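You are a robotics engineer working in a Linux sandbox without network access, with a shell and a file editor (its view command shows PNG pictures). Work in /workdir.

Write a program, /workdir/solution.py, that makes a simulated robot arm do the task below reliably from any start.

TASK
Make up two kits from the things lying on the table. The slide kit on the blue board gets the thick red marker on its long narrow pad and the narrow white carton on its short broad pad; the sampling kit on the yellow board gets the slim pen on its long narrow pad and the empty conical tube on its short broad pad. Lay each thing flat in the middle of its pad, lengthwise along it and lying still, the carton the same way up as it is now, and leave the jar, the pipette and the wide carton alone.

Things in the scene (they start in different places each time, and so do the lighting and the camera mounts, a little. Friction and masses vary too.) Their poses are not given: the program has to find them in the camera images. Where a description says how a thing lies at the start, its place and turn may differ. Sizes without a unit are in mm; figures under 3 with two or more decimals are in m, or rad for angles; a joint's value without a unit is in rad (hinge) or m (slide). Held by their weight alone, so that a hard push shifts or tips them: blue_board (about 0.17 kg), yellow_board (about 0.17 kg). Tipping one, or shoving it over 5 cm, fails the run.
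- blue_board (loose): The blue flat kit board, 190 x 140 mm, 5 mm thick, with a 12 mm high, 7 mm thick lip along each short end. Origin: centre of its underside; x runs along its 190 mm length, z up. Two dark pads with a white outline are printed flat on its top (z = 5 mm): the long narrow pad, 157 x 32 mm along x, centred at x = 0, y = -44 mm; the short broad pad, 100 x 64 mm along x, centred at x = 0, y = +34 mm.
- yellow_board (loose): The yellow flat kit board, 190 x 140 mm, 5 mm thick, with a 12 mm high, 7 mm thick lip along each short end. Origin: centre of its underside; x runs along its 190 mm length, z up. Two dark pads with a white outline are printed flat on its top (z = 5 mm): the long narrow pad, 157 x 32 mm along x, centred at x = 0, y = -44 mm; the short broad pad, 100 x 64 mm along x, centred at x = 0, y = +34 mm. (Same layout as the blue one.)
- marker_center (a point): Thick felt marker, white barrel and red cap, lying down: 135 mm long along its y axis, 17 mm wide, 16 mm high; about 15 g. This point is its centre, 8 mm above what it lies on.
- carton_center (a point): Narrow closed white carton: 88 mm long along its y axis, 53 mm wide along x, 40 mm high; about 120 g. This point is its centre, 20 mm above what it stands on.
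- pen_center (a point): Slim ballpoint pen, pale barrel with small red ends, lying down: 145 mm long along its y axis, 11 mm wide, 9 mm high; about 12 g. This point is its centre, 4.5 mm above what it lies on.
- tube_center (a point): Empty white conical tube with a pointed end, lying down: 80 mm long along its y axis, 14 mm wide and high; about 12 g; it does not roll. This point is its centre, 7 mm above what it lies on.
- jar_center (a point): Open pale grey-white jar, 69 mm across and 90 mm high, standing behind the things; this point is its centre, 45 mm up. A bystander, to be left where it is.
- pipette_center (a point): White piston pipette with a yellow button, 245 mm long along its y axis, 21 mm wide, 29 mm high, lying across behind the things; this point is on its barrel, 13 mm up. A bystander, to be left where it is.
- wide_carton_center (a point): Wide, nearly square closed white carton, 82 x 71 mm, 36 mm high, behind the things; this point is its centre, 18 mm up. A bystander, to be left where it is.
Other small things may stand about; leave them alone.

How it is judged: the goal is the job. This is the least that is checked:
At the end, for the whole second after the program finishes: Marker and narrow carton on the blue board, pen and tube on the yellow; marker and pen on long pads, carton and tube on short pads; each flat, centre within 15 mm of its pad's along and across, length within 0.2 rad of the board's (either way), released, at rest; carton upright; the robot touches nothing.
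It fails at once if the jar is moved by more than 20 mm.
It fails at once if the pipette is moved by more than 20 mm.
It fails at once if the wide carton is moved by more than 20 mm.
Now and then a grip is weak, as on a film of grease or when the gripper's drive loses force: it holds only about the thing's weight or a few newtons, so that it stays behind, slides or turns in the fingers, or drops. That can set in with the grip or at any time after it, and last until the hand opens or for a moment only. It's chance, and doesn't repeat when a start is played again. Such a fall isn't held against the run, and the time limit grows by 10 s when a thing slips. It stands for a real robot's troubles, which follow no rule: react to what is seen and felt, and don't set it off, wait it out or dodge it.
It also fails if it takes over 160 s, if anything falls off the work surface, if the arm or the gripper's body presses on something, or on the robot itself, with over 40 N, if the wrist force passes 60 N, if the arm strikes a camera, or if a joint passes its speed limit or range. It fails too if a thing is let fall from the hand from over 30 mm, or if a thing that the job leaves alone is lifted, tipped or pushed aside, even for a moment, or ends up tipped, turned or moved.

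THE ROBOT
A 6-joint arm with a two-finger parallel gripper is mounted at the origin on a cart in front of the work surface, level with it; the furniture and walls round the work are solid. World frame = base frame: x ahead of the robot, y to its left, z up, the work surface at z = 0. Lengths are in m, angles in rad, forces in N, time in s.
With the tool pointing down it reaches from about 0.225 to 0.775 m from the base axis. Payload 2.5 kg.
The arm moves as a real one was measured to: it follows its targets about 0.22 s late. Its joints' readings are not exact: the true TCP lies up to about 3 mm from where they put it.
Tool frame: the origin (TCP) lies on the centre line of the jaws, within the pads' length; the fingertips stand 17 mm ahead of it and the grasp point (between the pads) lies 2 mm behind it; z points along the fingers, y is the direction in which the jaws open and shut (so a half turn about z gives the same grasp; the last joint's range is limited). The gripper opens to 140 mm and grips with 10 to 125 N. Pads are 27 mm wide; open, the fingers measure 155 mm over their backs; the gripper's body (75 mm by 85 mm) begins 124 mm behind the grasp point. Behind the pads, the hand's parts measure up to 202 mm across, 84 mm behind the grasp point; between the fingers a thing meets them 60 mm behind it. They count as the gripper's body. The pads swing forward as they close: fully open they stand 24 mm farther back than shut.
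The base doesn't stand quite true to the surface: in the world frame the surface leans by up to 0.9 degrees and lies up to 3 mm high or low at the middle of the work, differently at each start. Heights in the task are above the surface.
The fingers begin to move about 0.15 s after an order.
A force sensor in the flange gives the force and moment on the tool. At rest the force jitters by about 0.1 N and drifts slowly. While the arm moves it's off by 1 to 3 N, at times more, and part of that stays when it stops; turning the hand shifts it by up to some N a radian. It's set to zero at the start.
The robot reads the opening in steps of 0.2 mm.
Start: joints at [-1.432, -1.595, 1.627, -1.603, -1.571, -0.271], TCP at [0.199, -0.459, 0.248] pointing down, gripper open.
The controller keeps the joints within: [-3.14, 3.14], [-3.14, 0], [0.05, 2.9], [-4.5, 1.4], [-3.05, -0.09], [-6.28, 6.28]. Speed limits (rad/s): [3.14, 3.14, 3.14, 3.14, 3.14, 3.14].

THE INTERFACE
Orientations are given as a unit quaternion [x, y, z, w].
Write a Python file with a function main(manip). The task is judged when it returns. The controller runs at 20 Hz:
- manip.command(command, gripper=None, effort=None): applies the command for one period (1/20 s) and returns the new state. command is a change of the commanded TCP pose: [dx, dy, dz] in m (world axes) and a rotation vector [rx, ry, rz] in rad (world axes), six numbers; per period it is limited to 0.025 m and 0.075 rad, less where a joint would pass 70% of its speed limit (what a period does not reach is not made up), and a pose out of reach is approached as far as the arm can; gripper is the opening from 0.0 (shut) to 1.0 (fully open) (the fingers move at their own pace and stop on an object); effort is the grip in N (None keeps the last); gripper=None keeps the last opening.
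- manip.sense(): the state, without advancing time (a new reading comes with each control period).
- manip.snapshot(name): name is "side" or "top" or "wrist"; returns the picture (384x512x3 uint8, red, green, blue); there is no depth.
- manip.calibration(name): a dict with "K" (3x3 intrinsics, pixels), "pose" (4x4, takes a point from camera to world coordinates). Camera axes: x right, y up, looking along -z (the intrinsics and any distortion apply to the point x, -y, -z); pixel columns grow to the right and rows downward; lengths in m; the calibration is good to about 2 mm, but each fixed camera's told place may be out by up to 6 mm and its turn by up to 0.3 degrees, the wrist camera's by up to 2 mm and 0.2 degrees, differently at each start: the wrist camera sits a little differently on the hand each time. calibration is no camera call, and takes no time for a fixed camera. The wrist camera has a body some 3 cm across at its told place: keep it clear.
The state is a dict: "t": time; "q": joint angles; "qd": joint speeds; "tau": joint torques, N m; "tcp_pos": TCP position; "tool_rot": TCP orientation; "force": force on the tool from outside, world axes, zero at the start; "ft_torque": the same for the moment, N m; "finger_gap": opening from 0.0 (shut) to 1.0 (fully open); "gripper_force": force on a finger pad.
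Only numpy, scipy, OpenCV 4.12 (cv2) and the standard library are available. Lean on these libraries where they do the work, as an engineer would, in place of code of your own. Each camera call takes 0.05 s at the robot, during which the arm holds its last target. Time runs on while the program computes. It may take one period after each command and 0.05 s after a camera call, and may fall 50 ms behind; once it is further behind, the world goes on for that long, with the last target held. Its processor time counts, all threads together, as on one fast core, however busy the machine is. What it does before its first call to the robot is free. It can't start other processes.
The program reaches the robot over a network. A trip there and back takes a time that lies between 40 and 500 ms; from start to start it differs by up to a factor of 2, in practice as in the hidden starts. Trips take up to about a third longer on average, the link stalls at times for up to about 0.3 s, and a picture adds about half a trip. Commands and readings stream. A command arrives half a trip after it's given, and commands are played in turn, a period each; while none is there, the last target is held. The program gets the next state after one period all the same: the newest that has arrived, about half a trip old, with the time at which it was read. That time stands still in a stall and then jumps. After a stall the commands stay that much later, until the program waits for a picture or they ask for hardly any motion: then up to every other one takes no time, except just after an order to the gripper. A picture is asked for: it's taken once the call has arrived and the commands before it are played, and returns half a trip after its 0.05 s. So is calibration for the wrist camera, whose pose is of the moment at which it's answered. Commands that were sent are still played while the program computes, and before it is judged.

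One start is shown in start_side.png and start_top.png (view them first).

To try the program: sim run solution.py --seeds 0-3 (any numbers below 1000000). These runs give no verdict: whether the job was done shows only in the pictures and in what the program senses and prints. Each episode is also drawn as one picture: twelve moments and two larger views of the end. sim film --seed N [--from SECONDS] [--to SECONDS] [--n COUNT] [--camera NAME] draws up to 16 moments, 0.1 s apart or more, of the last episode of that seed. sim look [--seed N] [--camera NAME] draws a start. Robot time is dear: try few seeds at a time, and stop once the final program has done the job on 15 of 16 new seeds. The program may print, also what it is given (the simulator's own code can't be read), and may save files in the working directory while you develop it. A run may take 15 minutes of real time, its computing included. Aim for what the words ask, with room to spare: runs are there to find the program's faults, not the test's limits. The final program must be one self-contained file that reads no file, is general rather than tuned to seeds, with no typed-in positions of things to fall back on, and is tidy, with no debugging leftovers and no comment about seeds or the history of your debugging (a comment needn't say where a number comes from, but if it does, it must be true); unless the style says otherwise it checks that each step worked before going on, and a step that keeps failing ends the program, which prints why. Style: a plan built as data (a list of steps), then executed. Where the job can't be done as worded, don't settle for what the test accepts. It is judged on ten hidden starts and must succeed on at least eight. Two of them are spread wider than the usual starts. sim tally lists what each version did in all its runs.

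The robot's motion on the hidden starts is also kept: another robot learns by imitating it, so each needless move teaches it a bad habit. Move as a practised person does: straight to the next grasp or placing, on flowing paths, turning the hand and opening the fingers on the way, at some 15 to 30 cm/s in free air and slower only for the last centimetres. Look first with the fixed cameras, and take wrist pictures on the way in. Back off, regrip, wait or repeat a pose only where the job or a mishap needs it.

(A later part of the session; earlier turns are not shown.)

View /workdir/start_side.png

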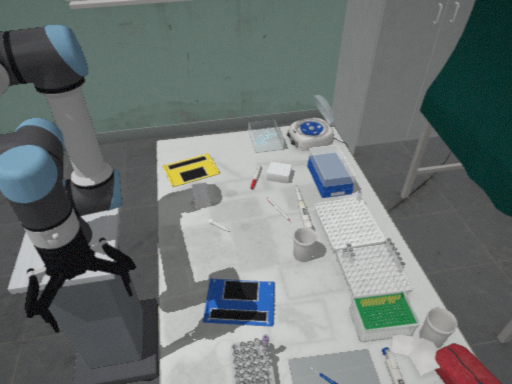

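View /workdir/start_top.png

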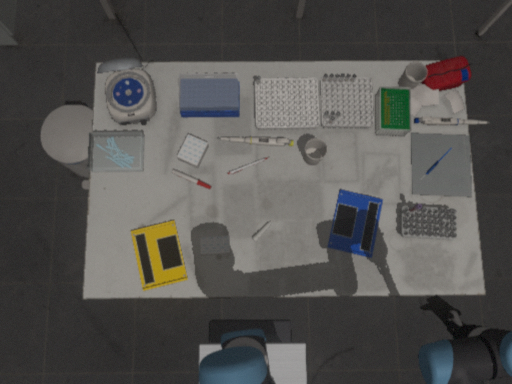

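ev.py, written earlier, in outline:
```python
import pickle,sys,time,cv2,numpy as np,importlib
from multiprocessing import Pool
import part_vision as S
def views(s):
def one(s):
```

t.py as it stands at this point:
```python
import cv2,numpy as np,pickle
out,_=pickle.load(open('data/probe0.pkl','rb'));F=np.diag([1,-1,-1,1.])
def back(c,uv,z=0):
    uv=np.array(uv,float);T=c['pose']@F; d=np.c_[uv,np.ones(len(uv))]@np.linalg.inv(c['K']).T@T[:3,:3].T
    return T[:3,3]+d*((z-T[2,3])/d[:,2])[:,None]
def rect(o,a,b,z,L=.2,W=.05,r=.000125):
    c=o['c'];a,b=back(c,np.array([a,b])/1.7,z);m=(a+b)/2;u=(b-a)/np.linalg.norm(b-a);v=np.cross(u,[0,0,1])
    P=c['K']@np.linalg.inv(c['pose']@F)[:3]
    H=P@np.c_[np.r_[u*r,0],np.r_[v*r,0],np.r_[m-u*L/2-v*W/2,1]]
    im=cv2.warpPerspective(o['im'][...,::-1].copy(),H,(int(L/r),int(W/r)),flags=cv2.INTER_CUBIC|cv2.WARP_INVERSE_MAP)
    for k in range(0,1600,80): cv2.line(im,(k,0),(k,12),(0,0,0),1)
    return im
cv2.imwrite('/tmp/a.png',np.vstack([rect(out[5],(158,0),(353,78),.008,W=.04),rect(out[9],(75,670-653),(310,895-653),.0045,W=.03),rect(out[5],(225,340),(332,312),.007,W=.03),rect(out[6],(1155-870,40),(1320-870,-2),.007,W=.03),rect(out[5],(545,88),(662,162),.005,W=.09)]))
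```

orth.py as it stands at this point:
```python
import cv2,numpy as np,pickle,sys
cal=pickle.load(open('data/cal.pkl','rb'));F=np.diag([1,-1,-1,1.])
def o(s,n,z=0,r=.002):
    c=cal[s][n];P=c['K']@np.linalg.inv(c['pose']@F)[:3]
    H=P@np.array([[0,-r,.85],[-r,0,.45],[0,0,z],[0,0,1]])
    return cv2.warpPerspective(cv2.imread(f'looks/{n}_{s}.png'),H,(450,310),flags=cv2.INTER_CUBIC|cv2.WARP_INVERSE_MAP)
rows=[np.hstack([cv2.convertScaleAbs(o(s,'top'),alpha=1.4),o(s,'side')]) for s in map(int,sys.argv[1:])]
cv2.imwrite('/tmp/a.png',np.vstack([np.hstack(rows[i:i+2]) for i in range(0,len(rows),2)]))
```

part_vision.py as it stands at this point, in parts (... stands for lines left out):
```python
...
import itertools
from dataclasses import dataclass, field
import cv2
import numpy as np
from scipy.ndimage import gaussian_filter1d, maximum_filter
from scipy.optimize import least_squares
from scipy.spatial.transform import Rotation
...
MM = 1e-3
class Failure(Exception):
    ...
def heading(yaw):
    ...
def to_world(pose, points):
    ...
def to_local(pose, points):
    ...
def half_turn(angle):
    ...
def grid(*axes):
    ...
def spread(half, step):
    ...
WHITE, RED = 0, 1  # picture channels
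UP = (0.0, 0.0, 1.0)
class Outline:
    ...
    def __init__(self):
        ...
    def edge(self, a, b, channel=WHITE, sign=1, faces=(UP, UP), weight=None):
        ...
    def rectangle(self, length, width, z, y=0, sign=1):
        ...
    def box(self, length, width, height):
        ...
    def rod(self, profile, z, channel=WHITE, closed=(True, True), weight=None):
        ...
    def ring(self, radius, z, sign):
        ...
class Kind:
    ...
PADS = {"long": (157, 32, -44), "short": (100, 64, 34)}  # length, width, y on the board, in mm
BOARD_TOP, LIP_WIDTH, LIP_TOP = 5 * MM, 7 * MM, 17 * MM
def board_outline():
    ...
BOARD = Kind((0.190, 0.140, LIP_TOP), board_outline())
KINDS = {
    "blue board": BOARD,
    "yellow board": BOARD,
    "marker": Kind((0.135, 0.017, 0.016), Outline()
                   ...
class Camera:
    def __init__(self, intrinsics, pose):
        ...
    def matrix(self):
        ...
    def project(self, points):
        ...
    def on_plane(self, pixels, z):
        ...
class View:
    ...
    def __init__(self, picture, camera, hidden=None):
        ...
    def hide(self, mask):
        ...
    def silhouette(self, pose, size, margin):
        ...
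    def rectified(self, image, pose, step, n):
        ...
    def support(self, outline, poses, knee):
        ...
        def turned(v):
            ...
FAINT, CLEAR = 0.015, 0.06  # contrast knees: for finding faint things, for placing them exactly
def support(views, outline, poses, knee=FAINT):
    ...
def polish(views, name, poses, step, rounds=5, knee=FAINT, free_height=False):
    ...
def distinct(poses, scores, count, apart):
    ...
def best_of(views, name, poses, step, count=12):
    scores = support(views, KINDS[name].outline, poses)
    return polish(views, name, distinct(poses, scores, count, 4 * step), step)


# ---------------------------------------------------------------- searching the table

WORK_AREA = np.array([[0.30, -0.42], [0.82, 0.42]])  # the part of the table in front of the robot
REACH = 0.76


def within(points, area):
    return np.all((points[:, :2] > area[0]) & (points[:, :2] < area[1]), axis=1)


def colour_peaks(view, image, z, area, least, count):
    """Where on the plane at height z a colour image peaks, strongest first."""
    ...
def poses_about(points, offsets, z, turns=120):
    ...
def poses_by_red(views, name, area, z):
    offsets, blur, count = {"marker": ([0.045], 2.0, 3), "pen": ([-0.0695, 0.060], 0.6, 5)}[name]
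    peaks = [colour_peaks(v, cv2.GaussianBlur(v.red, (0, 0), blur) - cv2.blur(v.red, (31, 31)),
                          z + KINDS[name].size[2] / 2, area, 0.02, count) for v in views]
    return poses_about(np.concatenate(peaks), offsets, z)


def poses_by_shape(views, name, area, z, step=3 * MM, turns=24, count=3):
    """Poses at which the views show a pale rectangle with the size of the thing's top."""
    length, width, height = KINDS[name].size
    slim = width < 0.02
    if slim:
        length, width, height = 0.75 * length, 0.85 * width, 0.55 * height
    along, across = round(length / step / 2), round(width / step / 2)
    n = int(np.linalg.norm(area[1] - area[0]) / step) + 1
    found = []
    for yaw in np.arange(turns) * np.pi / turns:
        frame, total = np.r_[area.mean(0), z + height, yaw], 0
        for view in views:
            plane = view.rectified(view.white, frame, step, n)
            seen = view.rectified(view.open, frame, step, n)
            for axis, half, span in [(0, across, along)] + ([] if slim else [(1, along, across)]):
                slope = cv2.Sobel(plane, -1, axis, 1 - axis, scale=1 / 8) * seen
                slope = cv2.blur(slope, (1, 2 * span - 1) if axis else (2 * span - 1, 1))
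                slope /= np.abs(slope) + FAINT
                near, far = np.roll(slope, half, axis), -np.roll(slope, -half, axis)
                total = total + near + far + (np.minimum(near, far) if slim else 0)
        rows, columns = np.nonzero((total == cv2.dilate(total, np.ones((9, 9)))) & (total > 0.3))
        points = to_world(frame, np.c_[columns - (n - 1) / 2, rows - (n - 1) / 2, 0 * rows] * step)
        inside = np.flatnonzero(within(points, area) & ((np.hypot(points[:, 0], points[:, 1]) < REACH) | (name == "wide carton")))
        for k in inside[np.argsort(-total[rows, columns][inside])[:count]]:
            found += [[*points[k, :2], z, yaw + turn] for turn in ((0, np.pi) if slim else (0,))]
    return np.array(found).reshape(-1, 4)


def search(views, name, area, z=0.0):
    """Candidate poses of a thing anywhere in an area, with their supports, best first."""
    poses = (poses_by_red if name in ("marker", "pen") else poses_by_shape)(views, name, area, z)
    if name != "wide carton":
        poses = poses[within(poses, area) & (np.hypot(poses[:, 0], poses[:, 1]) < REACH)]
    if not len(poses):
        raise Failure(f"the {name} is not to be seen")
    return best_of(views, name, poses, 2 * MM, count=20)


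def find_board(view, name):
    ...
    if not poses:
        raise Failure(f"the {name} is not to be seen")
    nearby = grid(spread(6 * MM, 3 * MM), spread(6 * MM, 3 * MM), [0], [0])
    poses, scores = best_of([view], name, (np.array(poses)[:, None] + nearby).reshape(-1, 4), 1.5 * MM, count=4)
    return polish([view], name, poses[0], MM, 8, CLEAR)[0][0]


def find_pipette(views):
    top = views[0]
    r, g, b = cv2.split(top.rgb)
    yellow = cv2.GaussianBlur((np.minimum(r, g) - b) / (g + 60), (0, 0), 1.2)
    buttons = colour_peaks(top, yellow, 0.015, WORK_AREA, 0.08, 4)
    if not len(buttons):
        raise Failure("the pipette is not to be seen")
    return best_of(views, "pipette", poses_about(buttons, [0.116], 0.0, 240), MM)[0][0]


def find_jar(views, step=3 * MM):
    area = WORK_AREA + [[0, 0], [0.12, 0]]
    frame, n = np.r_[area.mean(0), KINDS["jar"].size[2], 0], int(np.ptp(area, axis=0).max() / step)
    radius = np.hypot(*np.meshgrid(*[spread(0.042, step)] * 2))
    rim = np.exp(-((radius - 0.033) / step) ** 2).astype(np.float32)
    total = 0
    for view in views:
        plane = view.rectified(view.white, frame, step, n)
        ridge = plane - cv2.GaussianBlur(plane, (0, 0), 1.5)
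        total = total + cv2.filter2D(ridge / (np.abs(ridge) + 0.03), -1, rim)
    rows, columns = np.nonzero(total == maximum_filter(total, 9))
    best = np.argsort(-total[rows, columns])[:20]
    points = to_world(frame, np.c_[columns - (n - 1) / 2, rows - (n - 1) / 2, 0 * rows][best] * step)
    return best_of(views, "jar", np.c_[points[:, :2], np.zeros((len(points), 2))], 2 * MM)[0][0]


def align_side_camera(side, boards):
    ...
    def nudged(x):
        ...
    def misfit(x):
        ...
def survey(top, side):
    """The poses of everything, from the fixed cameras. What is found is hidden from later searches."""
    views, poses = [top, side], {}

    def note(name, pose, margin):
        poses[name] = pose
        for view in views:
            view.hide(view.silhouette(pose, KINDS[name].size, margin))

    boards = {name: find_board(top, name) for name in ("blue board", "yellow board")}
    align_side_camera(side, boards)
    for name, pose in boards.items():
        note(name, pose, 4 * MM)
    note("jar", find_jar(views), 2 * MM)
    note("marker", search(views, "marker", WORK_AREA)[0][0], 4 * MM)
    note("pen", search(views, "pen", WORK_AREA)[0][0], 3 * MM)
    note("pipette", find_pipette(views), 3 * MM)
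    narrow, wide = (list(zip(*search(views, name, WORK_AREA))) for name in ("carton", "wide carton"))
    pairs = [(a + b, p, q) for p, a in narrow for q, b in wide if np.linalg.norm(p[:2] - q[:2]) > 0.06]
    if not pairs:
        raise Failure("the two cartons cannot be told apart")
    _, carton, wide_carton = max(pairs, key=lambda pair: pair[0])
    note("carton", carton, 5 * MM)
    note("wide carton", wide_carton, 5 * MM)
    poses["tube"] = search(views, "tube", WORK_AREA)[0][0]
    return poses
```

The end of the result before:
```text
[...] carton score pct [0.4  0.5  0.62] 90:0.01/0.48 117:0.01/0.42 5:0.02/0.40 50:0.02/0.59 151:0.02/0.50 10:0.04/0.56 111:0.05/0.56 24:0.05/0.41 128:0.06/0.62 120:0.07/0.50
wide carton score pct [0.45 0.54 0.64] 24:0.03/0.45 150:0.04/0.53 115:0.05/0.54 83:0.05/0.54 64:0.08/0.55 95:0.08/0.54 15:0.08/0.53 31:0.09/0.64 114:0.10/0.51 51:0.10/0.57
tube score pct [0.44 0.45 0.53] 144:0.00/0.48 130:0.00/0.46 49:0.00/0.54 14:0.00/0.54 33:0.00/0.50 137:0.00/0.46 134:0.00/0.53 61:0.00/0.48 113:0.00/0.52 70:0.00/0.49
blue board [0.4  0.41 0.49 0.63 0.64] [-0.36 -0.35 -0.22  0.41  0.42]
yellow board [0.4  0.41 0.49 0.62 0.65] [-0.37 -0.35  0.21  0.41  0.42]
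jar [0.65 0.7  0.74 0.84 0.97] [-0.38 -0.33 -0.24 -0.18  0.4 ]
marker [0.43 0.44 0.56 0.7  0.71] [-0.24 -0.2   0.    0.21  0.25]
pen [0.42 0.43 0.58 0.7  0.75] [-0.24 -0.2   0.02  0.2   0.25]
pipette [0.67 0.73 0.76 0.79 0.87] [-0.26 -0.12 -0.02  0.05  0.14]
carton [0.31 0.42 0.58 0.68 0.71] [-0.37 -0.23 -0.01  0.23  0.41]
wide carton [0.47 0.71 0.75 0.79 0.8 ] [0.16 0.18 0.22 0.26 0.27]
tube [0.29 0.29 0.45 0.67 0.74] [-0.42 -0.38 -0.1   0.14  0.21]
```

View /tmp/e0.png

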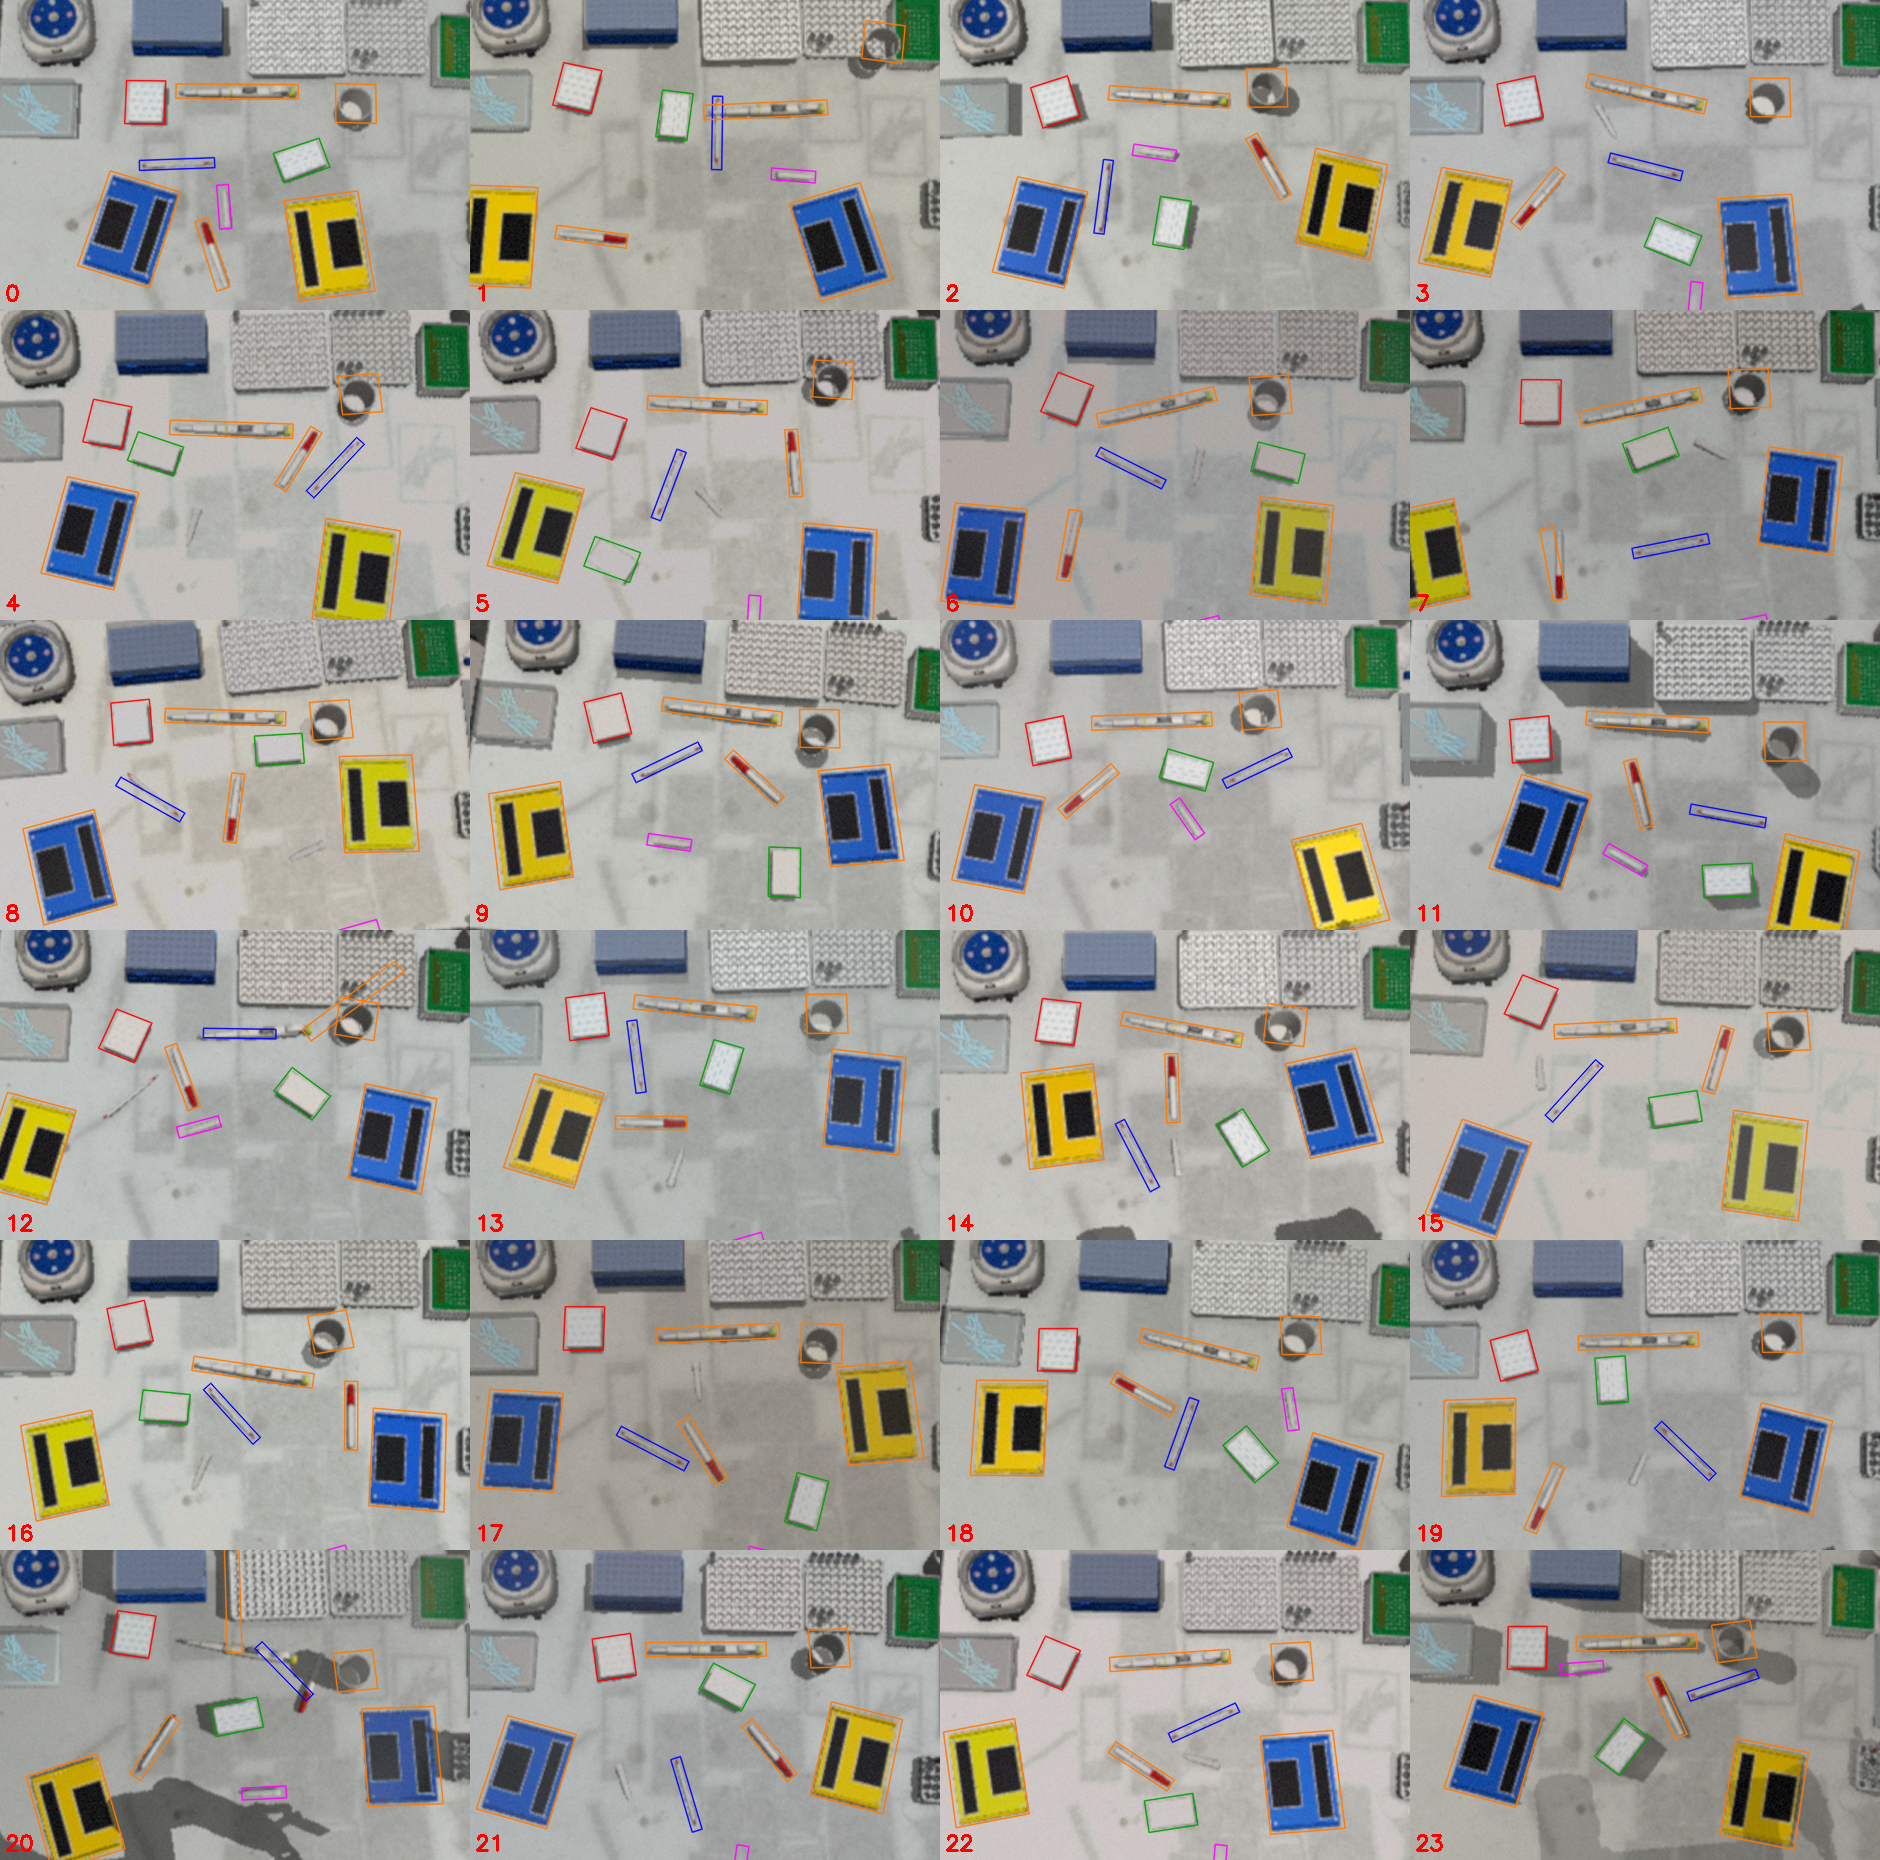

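```bash
cd /workdir; cat > zoom.py <<'E'
import ev,sys,cv2,numpy as np,pickle
S=ev.S
rows=[]
for a in sys.argv[1:]:
    s,n=a.split(':');s=int(s);v=ev.views(s);P=S.survey(*v)
    p=P[n.replace('_',' ')]; row=[]
    for w in v:
        f=np.r_[p[:2],S.KINDS[n.replace('_',' ')].size[2]*(1 if 'carton' in n else .5),0]
        im=cv2.imread(f'looks/{"top" if w is v[0] else "side"}_{s}.png')
        im=cv2.convertScaleAbs(w.rectified(im,f,.0007,300),alpha=1.4 if w is v[0] else 1)
        im2=im.copy()
        o=S.KINDS[n.replace('_',' ')].outline
        uv=w.camera.project(S.to_world(p,o.ends.reshape(-1,3)));q=(w.camera.on_plane(uv,f[2])-f[:3])[:,:2]/.0007+149.5
        cv2.polylines(im2,list((q.reshape(-1,2,2)*16).astype(np.int32)),False,(255,0,0),1,cv2.LINE_AA,4)
        row+=[im2,im][:1+(w is v[0])]
    rows.append(cv2.putText(np.hstack(row),a,(5,20),0,.6,(0,0,255),2))
if len(rows)%2: rows.append(rows[0]*0)
cv2.imwrite('/tmp/a.png',np.vstack([np.hstack(rows[i:i+2]) for i in range(0,len(rows),2)]))
E
python3 zoom.py 7:marker 12:marker 8:pen 6:pen 13:pen 24:pen 5:carton 24:carton 0:tube 23:tube
```

View /tmp/a.png

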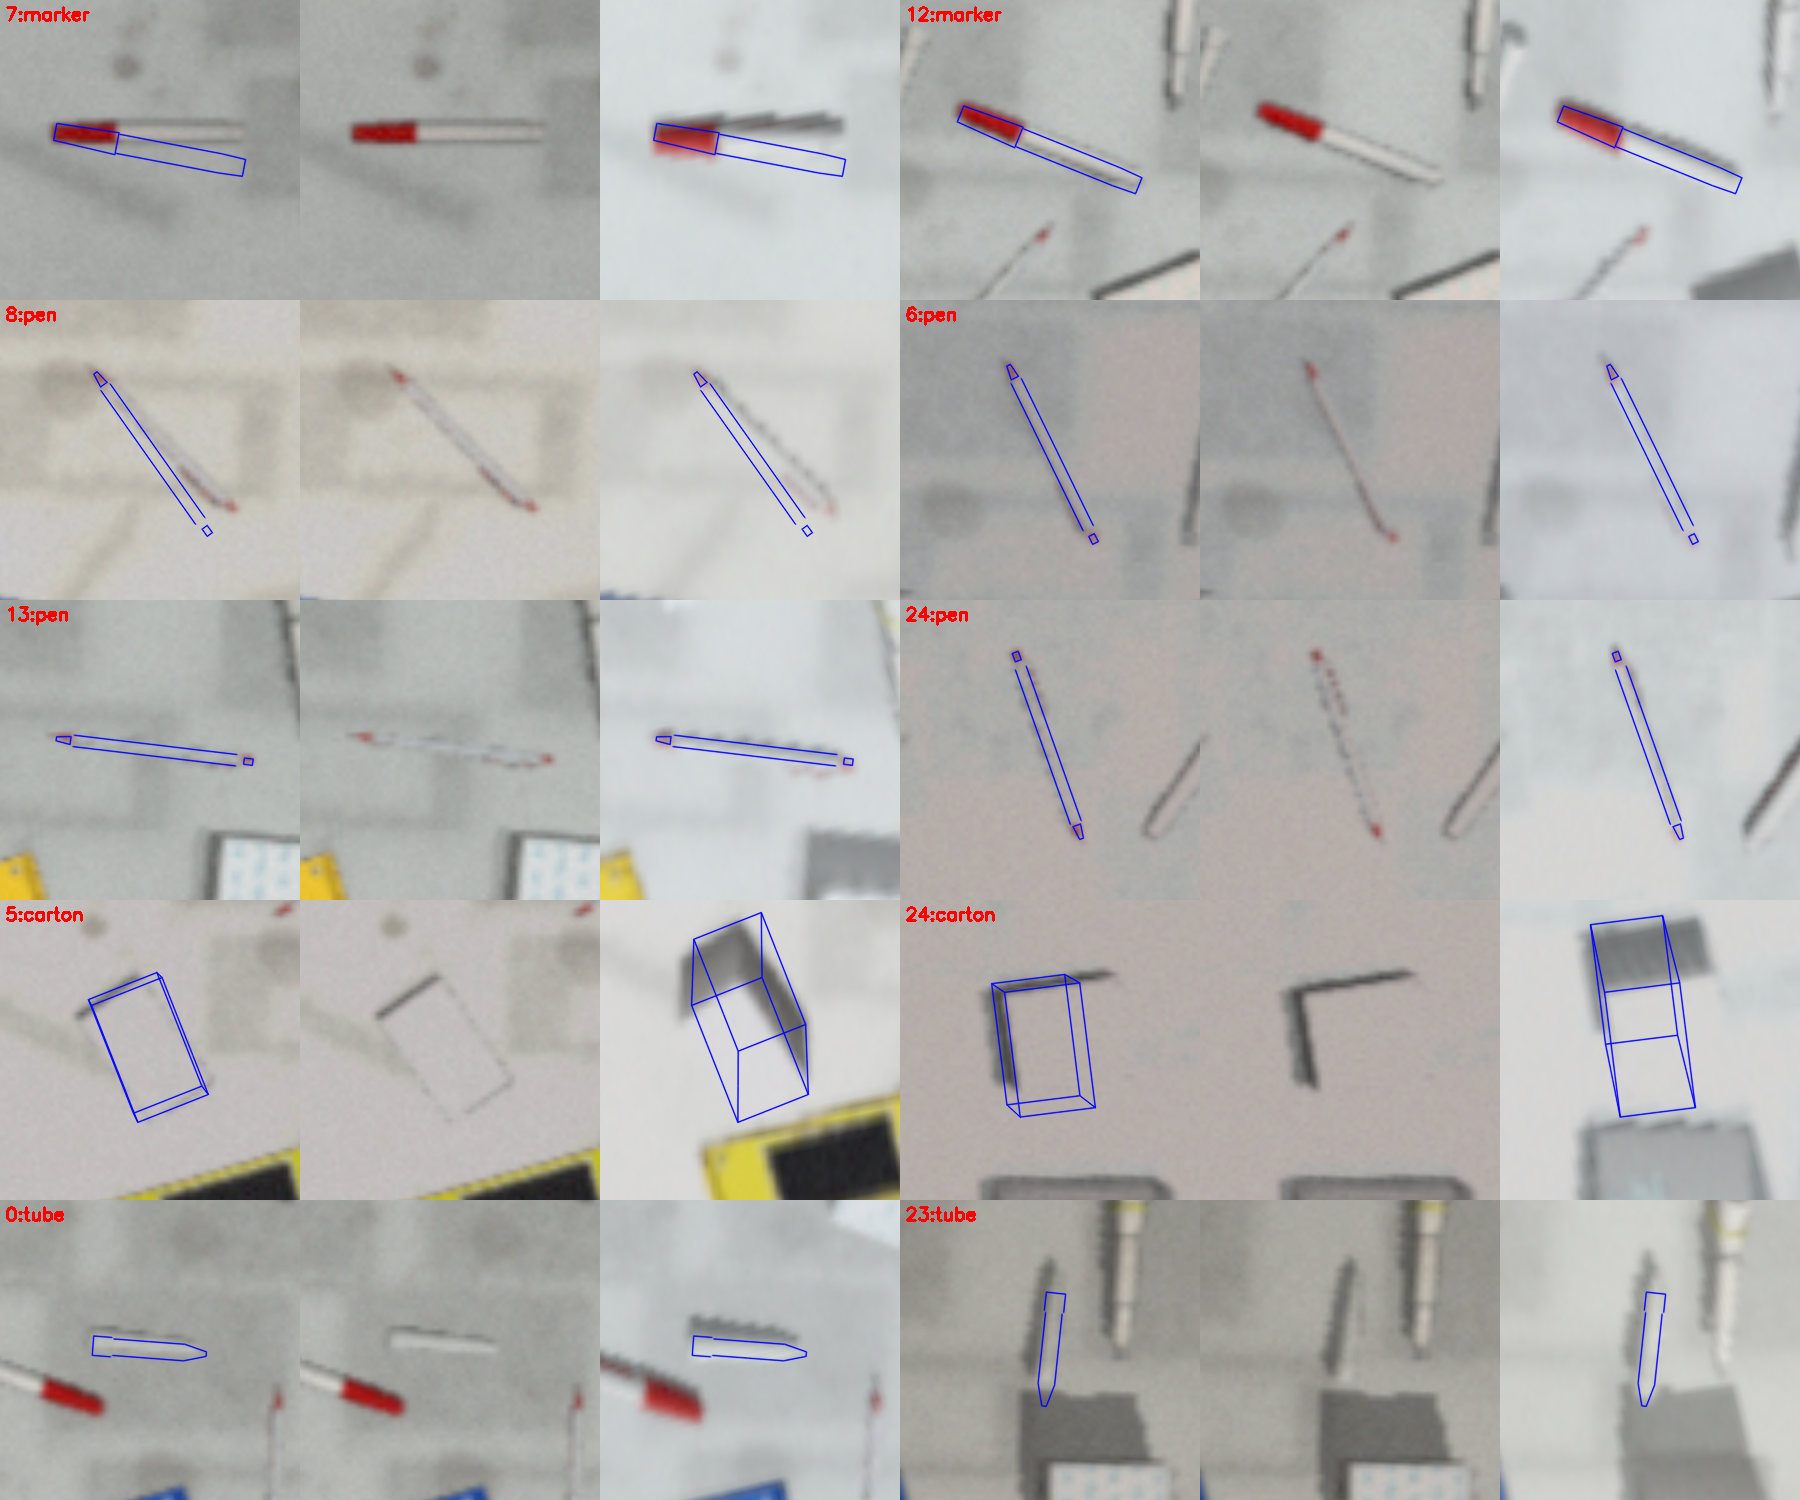

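```bash
cd /workdir; python3 - <<'E'
s=open('part_vision.py').read()
a=s.index("WORK_AREA = "); b=s.index("def within")
s=s[:a]+'''TABLE = np.array([[0.30, -0.56], [0.95, 0.56]])  # x and y bounds of the work surface that matter
WORK_AREA = np.array([[0.34, -0.38], [0.77, 0.38]])  # where the arm can pick things
BACK_AREA = np.array([[0.60, -0.42], [0.86, 0.38]])  # behind the things, where the bystanders are


'''+s[b:]
s=s.replace("""    if name != "wide carton":
        poses = poses[within(poses, area) & (np.hypot(poses[:, 0], poses[:, 1]) < REACH)]
""","""    poses = poses[within(poses, area)]
""")
s=s.replace("""within(points, area) & ((np.hypot(points[:, 0], points[:, 1]) < REACH) | (name == "wide carton")))""","within(points, area))")
s=s.replace("""    return poses_about(np.concatenate(peaks), offsets, z)""","""    return poses_about(np.concatenate(peaks), offsets, z, 240)""")
s=s.replace("KINDS[name].size[2] / 2, area, 0.02","KINDS[name].size[2] / 2, area + [[-0.07], [0.07]], 0.02")
s=s.replace("colour_peaks(top, yellow, 0.015, WORK_AREA,","colour_peaks(top, yellow, 0.015, BACK_AREA,")
s=s.replace("area = WORK_AREA + [[0, 0], [0.12, 0]]","area = BACK_AREA + [[-0.05, -0.05], [0.12, 0]]")
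s=s.replace("""    return best_of(views, "jar", np.c_""","""    points = points[within(points, area)]
    return best_of(views, "jar", np.c_""").replace("columns])[:20]","columns])[:60]")
s=s.replace("""search(views, "marker", W""","""search([top], "marker", W""").replace("""search(views, "pen", W""","""search([top], "pen", W""")
s=s.replace("""(list(zip(*search(views, name, WORK_AREA))) for name in ("carton", "wide carton"))""","""(list(zip(*search(views, name, area)))
                    for name, area in (("carton", WORK_AREA), ("wide carton", BACK_AREA)))""")
s=s.replace("turns=24, count=3","turns=24, count=5")
s=s.replace("""    note("jar", find""","""    table = np.r_[TABLE.mean(0), 0, 0]
    for view in views:
        view.hide(1 - view.silhouette(table, np.r_[np.ptp(TABLE, axis=0), 0.01], 0))
    note("jar", find""")
s=s.replace("""    return best_of(views, "pipette", poses_about(buttons, [0.116], 0.0, 240), MM)[0][0]""","""    poses = poses_about(buttons, [0.116], 0.0, 240)
    across = np.abs(np.sin(poses[:, 3])) > 0.5
    return best_of(views, "pipette", poses[across & within(poses, BACK_AREA)], MM)[0][0]""").replace("""def find_pipette(views):
    top = views[0]""","def find_pipette(top):").replace('best_of(views, "pipette"','best_of([top], "pipette"').replace("find_pipette(views)","find_pipette(top)")
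open('part_vision.py','w').write(s)
E
export OMP_NUM_THREADS=1 OPENBLAS_NUM_THREADS=1; python3 ev.py
```

View /tmp/e0.png

```text
time 0.6293061825093168
blue board score pct [0.37 0.41 0.61] 143:0.06/0.49 70:0.08/0.45 26:0.08/0.50 121:0.09/0.50 56:0.11/0.53 145:0.37/0.37 41:0.38/0.38 71:0.38/0.38 10:0.39/0.39 8:0.40/0.40
yellow board score pct [0.36 0.39 0.46] 154:0.12/0.55 22:0.36/0.36 115:0.37/0.37 142:0.37/0.37 147:0.38/0.38 39:0.38/0.38 124:0.38/0.38 106:0.38/0.38 3:0.38/0.38 12:0.39/0.39
jar score pct [0.39 0.47 0.52] 151:0.00/0.39 96:0.01/0.47 138:0.01/0.47 111:0.01/0.40 45:0.02/0.43 40:0.03/0.48 41:0.03/0.46 0:0.04/0.48 86:0.04/0.46 79:0.04/0.49
marker score pct [0.49 0.54 0.73] 143:0.03/0.54 155:0.04/0.49 15:0.05/0.52 82:0.06/0.54 12:0.07/0.59 6:0.08/0.53 62:0.10/0.55 32:0.11/0.50 20:0.11/0.62 39:0.11/0.52
pen score pct [0.32 0.37 0.55] 153:0.02/0.39 132:0.02/0.44 51:0.04/0.35 35:0.04/0.33 61:0.04/0.41 135:0.05/0.38 8:0.05/0.32 93:0.06/0.32 95:0.06/0.41 83:0.06/0.39
pipette score pct [0.41 0.48 0.65] 24:0.03/0.43 154:0.04/0.42 111:0.05/0.48 77:0.06/0.42 61:0.07/0.41 148:0.08/0.70 136:0.08/0.51 33:0.08/0.50 45:0.09/0.43 20:0.09/0.54
carton score pct [0.46 0.51 0.62] 114:0.00/0.49 79:0.02/0.56 5:0.02/0.46 10:0.02/0.54 8:0.02/0.53 151:0.02/0.50 22:0.02/0.52 50:0.02/0.59 156:0.02/0.59 3:0.03/0.60
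wide carton score pct [0.5  0.53 0.64] 86:0.00/0.58 114:0.01/0.50 83:0.01/0.54 15:0.01/0.52 24:0.01/0.53 32:0.03/0.53 4:0.03/0.52 95:0.03/0.55 150:0.03/0.53 140:0.03/0.60
tube score pct [0.35 0.4  0.52] 74:0.00/0.59 24:0.00/0.39 126:0.00/0.49 132:0.00/0.62 73:0.01/0.43 38:0.01/0.43 112:0.01/0.43 49:0.01/0.41 66:0.01/0.44 47:0.01/0.39
```

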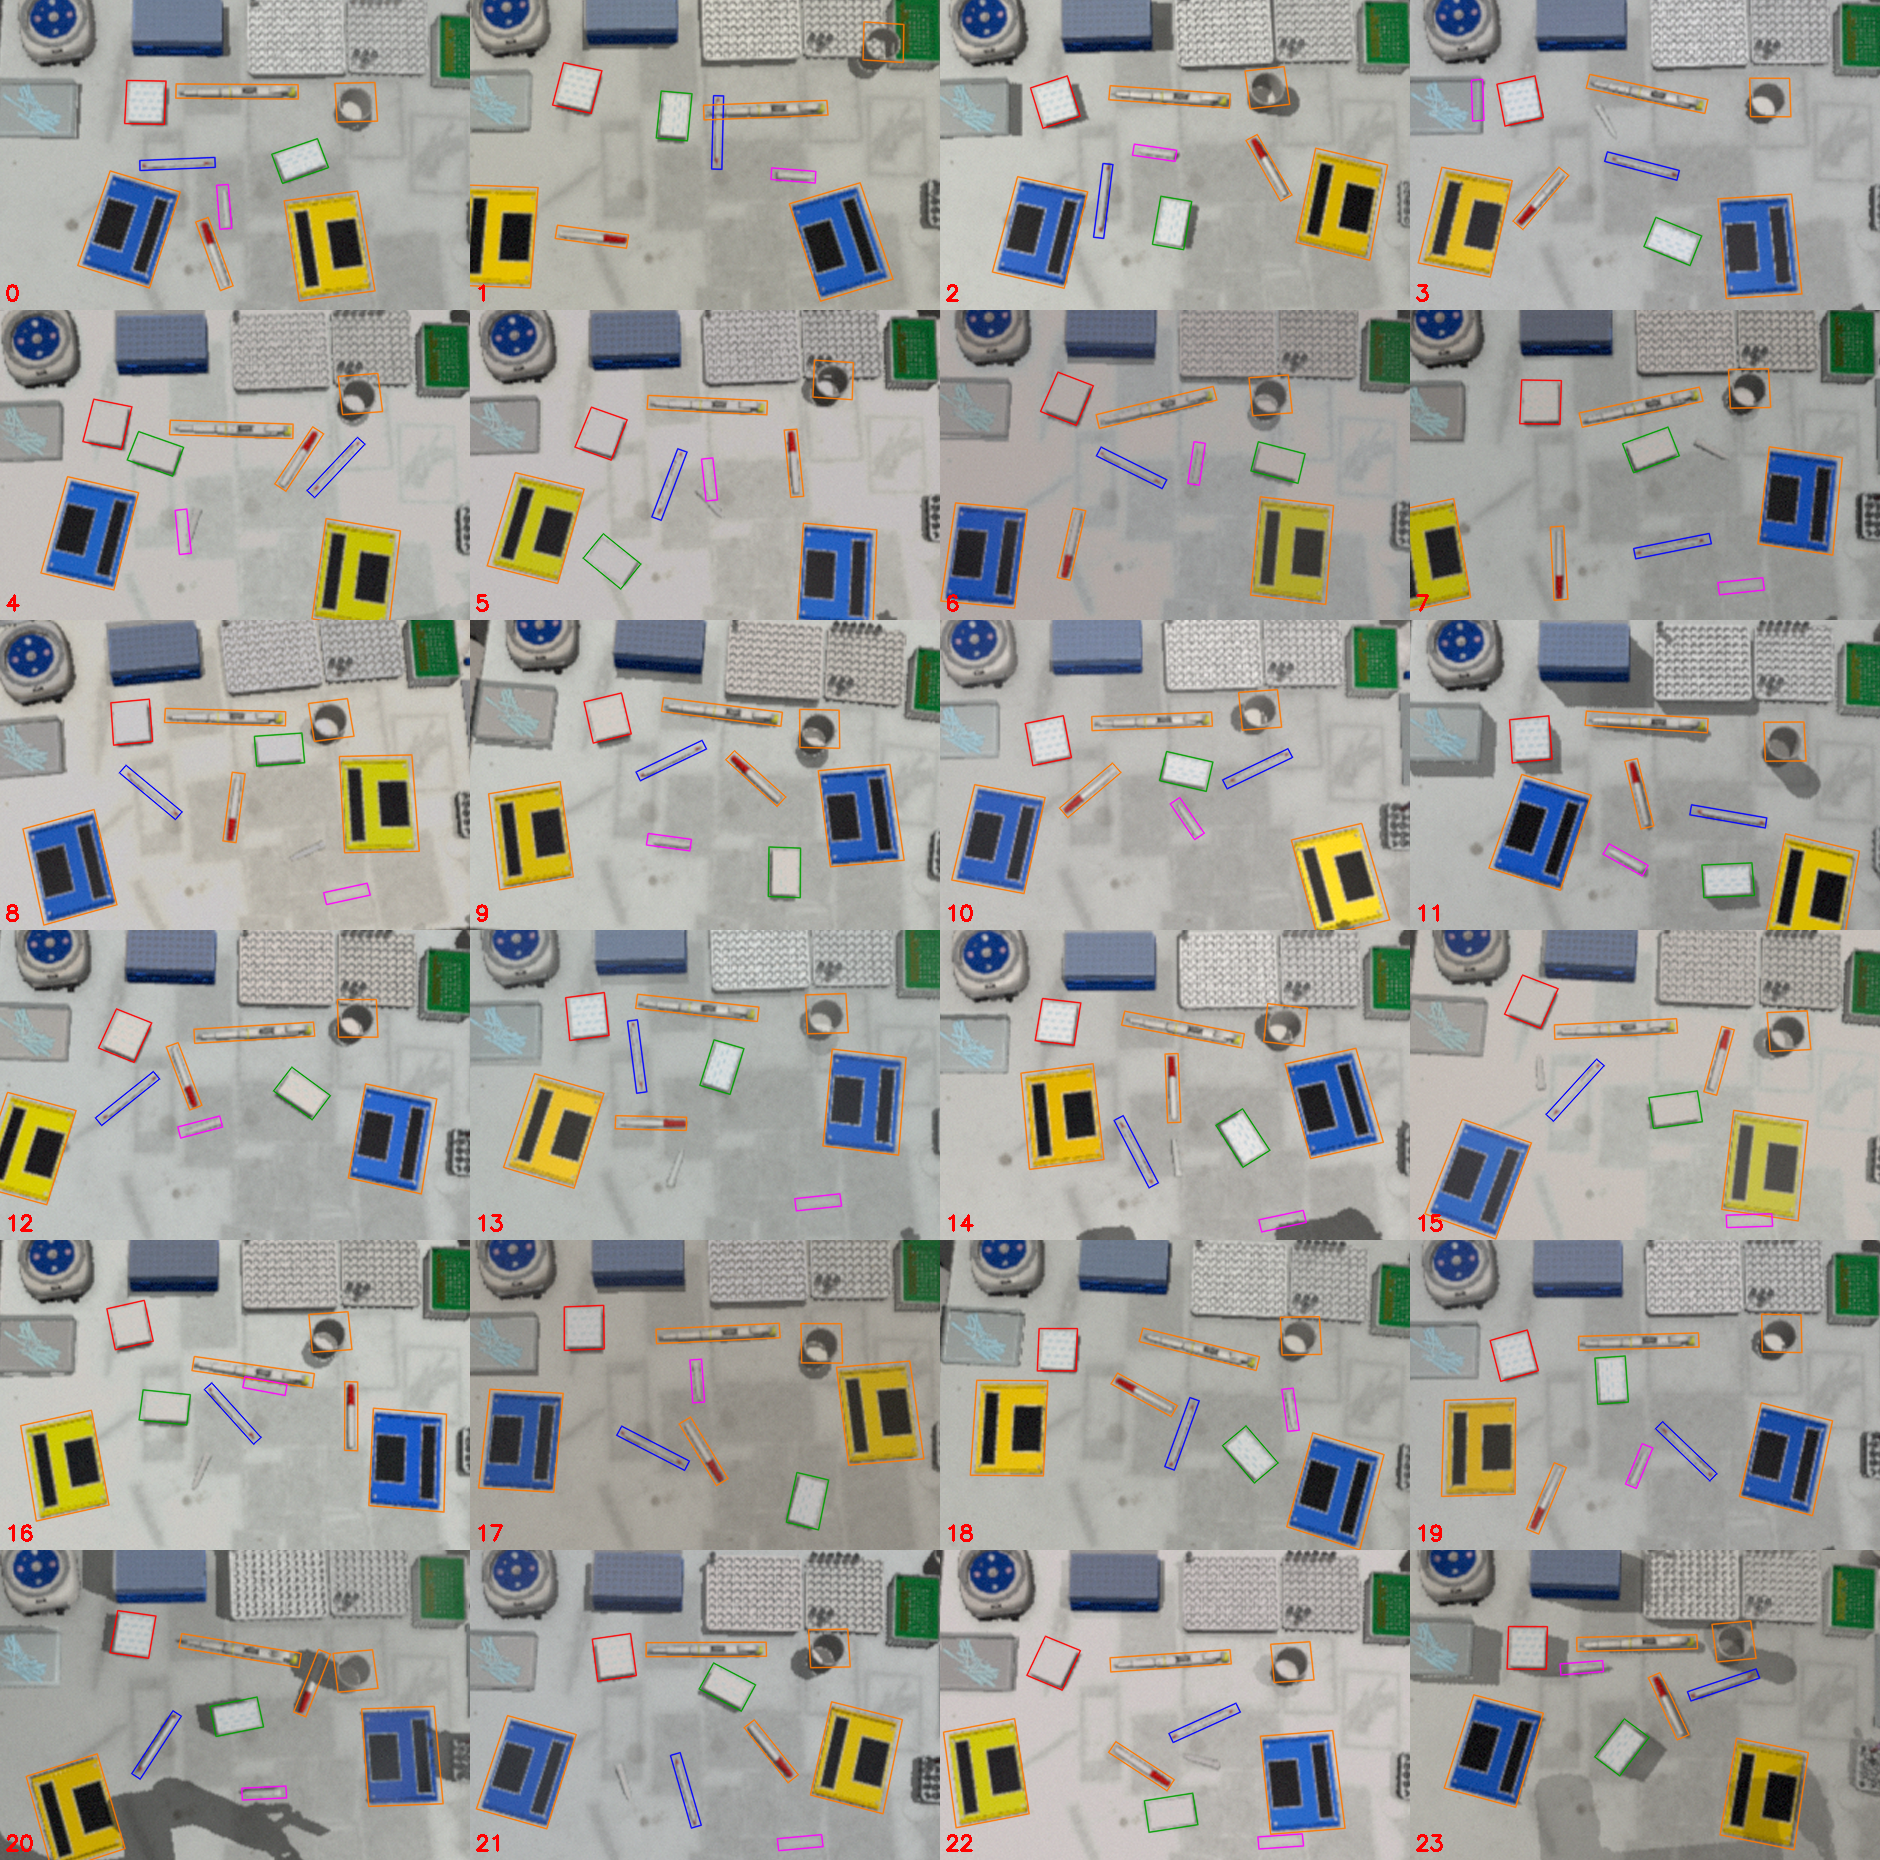

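```bash
cd /workdir; cat > t.py <<'E'
import ev,sys,cv2,numpy as np
S=ev.S
rows=[]
for s in map(int,sys.argv[1:]):
    v=ev.views(s);P=S.survey(*v);row=[]
    for w in v:
        g=np.log(w.rgb.mean(2)+20); k=cv2.getStructuringElement(cv2.MORPH_ELLIPSE,(5,5))
        b=cv2.morphologyEx(g,cv2.MORPH_BLACKHAT,k)*w.open
        t=cv2.morphologyEx(g,cv2.MORPH_TOPHAT,cv2.getStructuringElement(cv2.MORPH_ELLIPSE,(7,7)))*w.open
        im=np.clip(cv2.merge([(1-w.open)*np.float32(90),t*2000,b*2000]),0,255).astype(np.uint8)
        row.append(w.rectified(im,np.array([.55,0,.007,-np.pi/2]),.00175,450)[::-1][80:370])
    rows.append(cv2.putText(np.hstack(row),str(s),(5,20),0,.6,(255,255,255),2))
cv2.imwrite('/tmp/a.png',np.vstack([np.hstack(rows[i:i+2]) for i in range(0,len(rows),2)]))
E
python3 t.py 3 4 8 13 15 20 23 24 32 64 70 999
```

View /tmp/a.png

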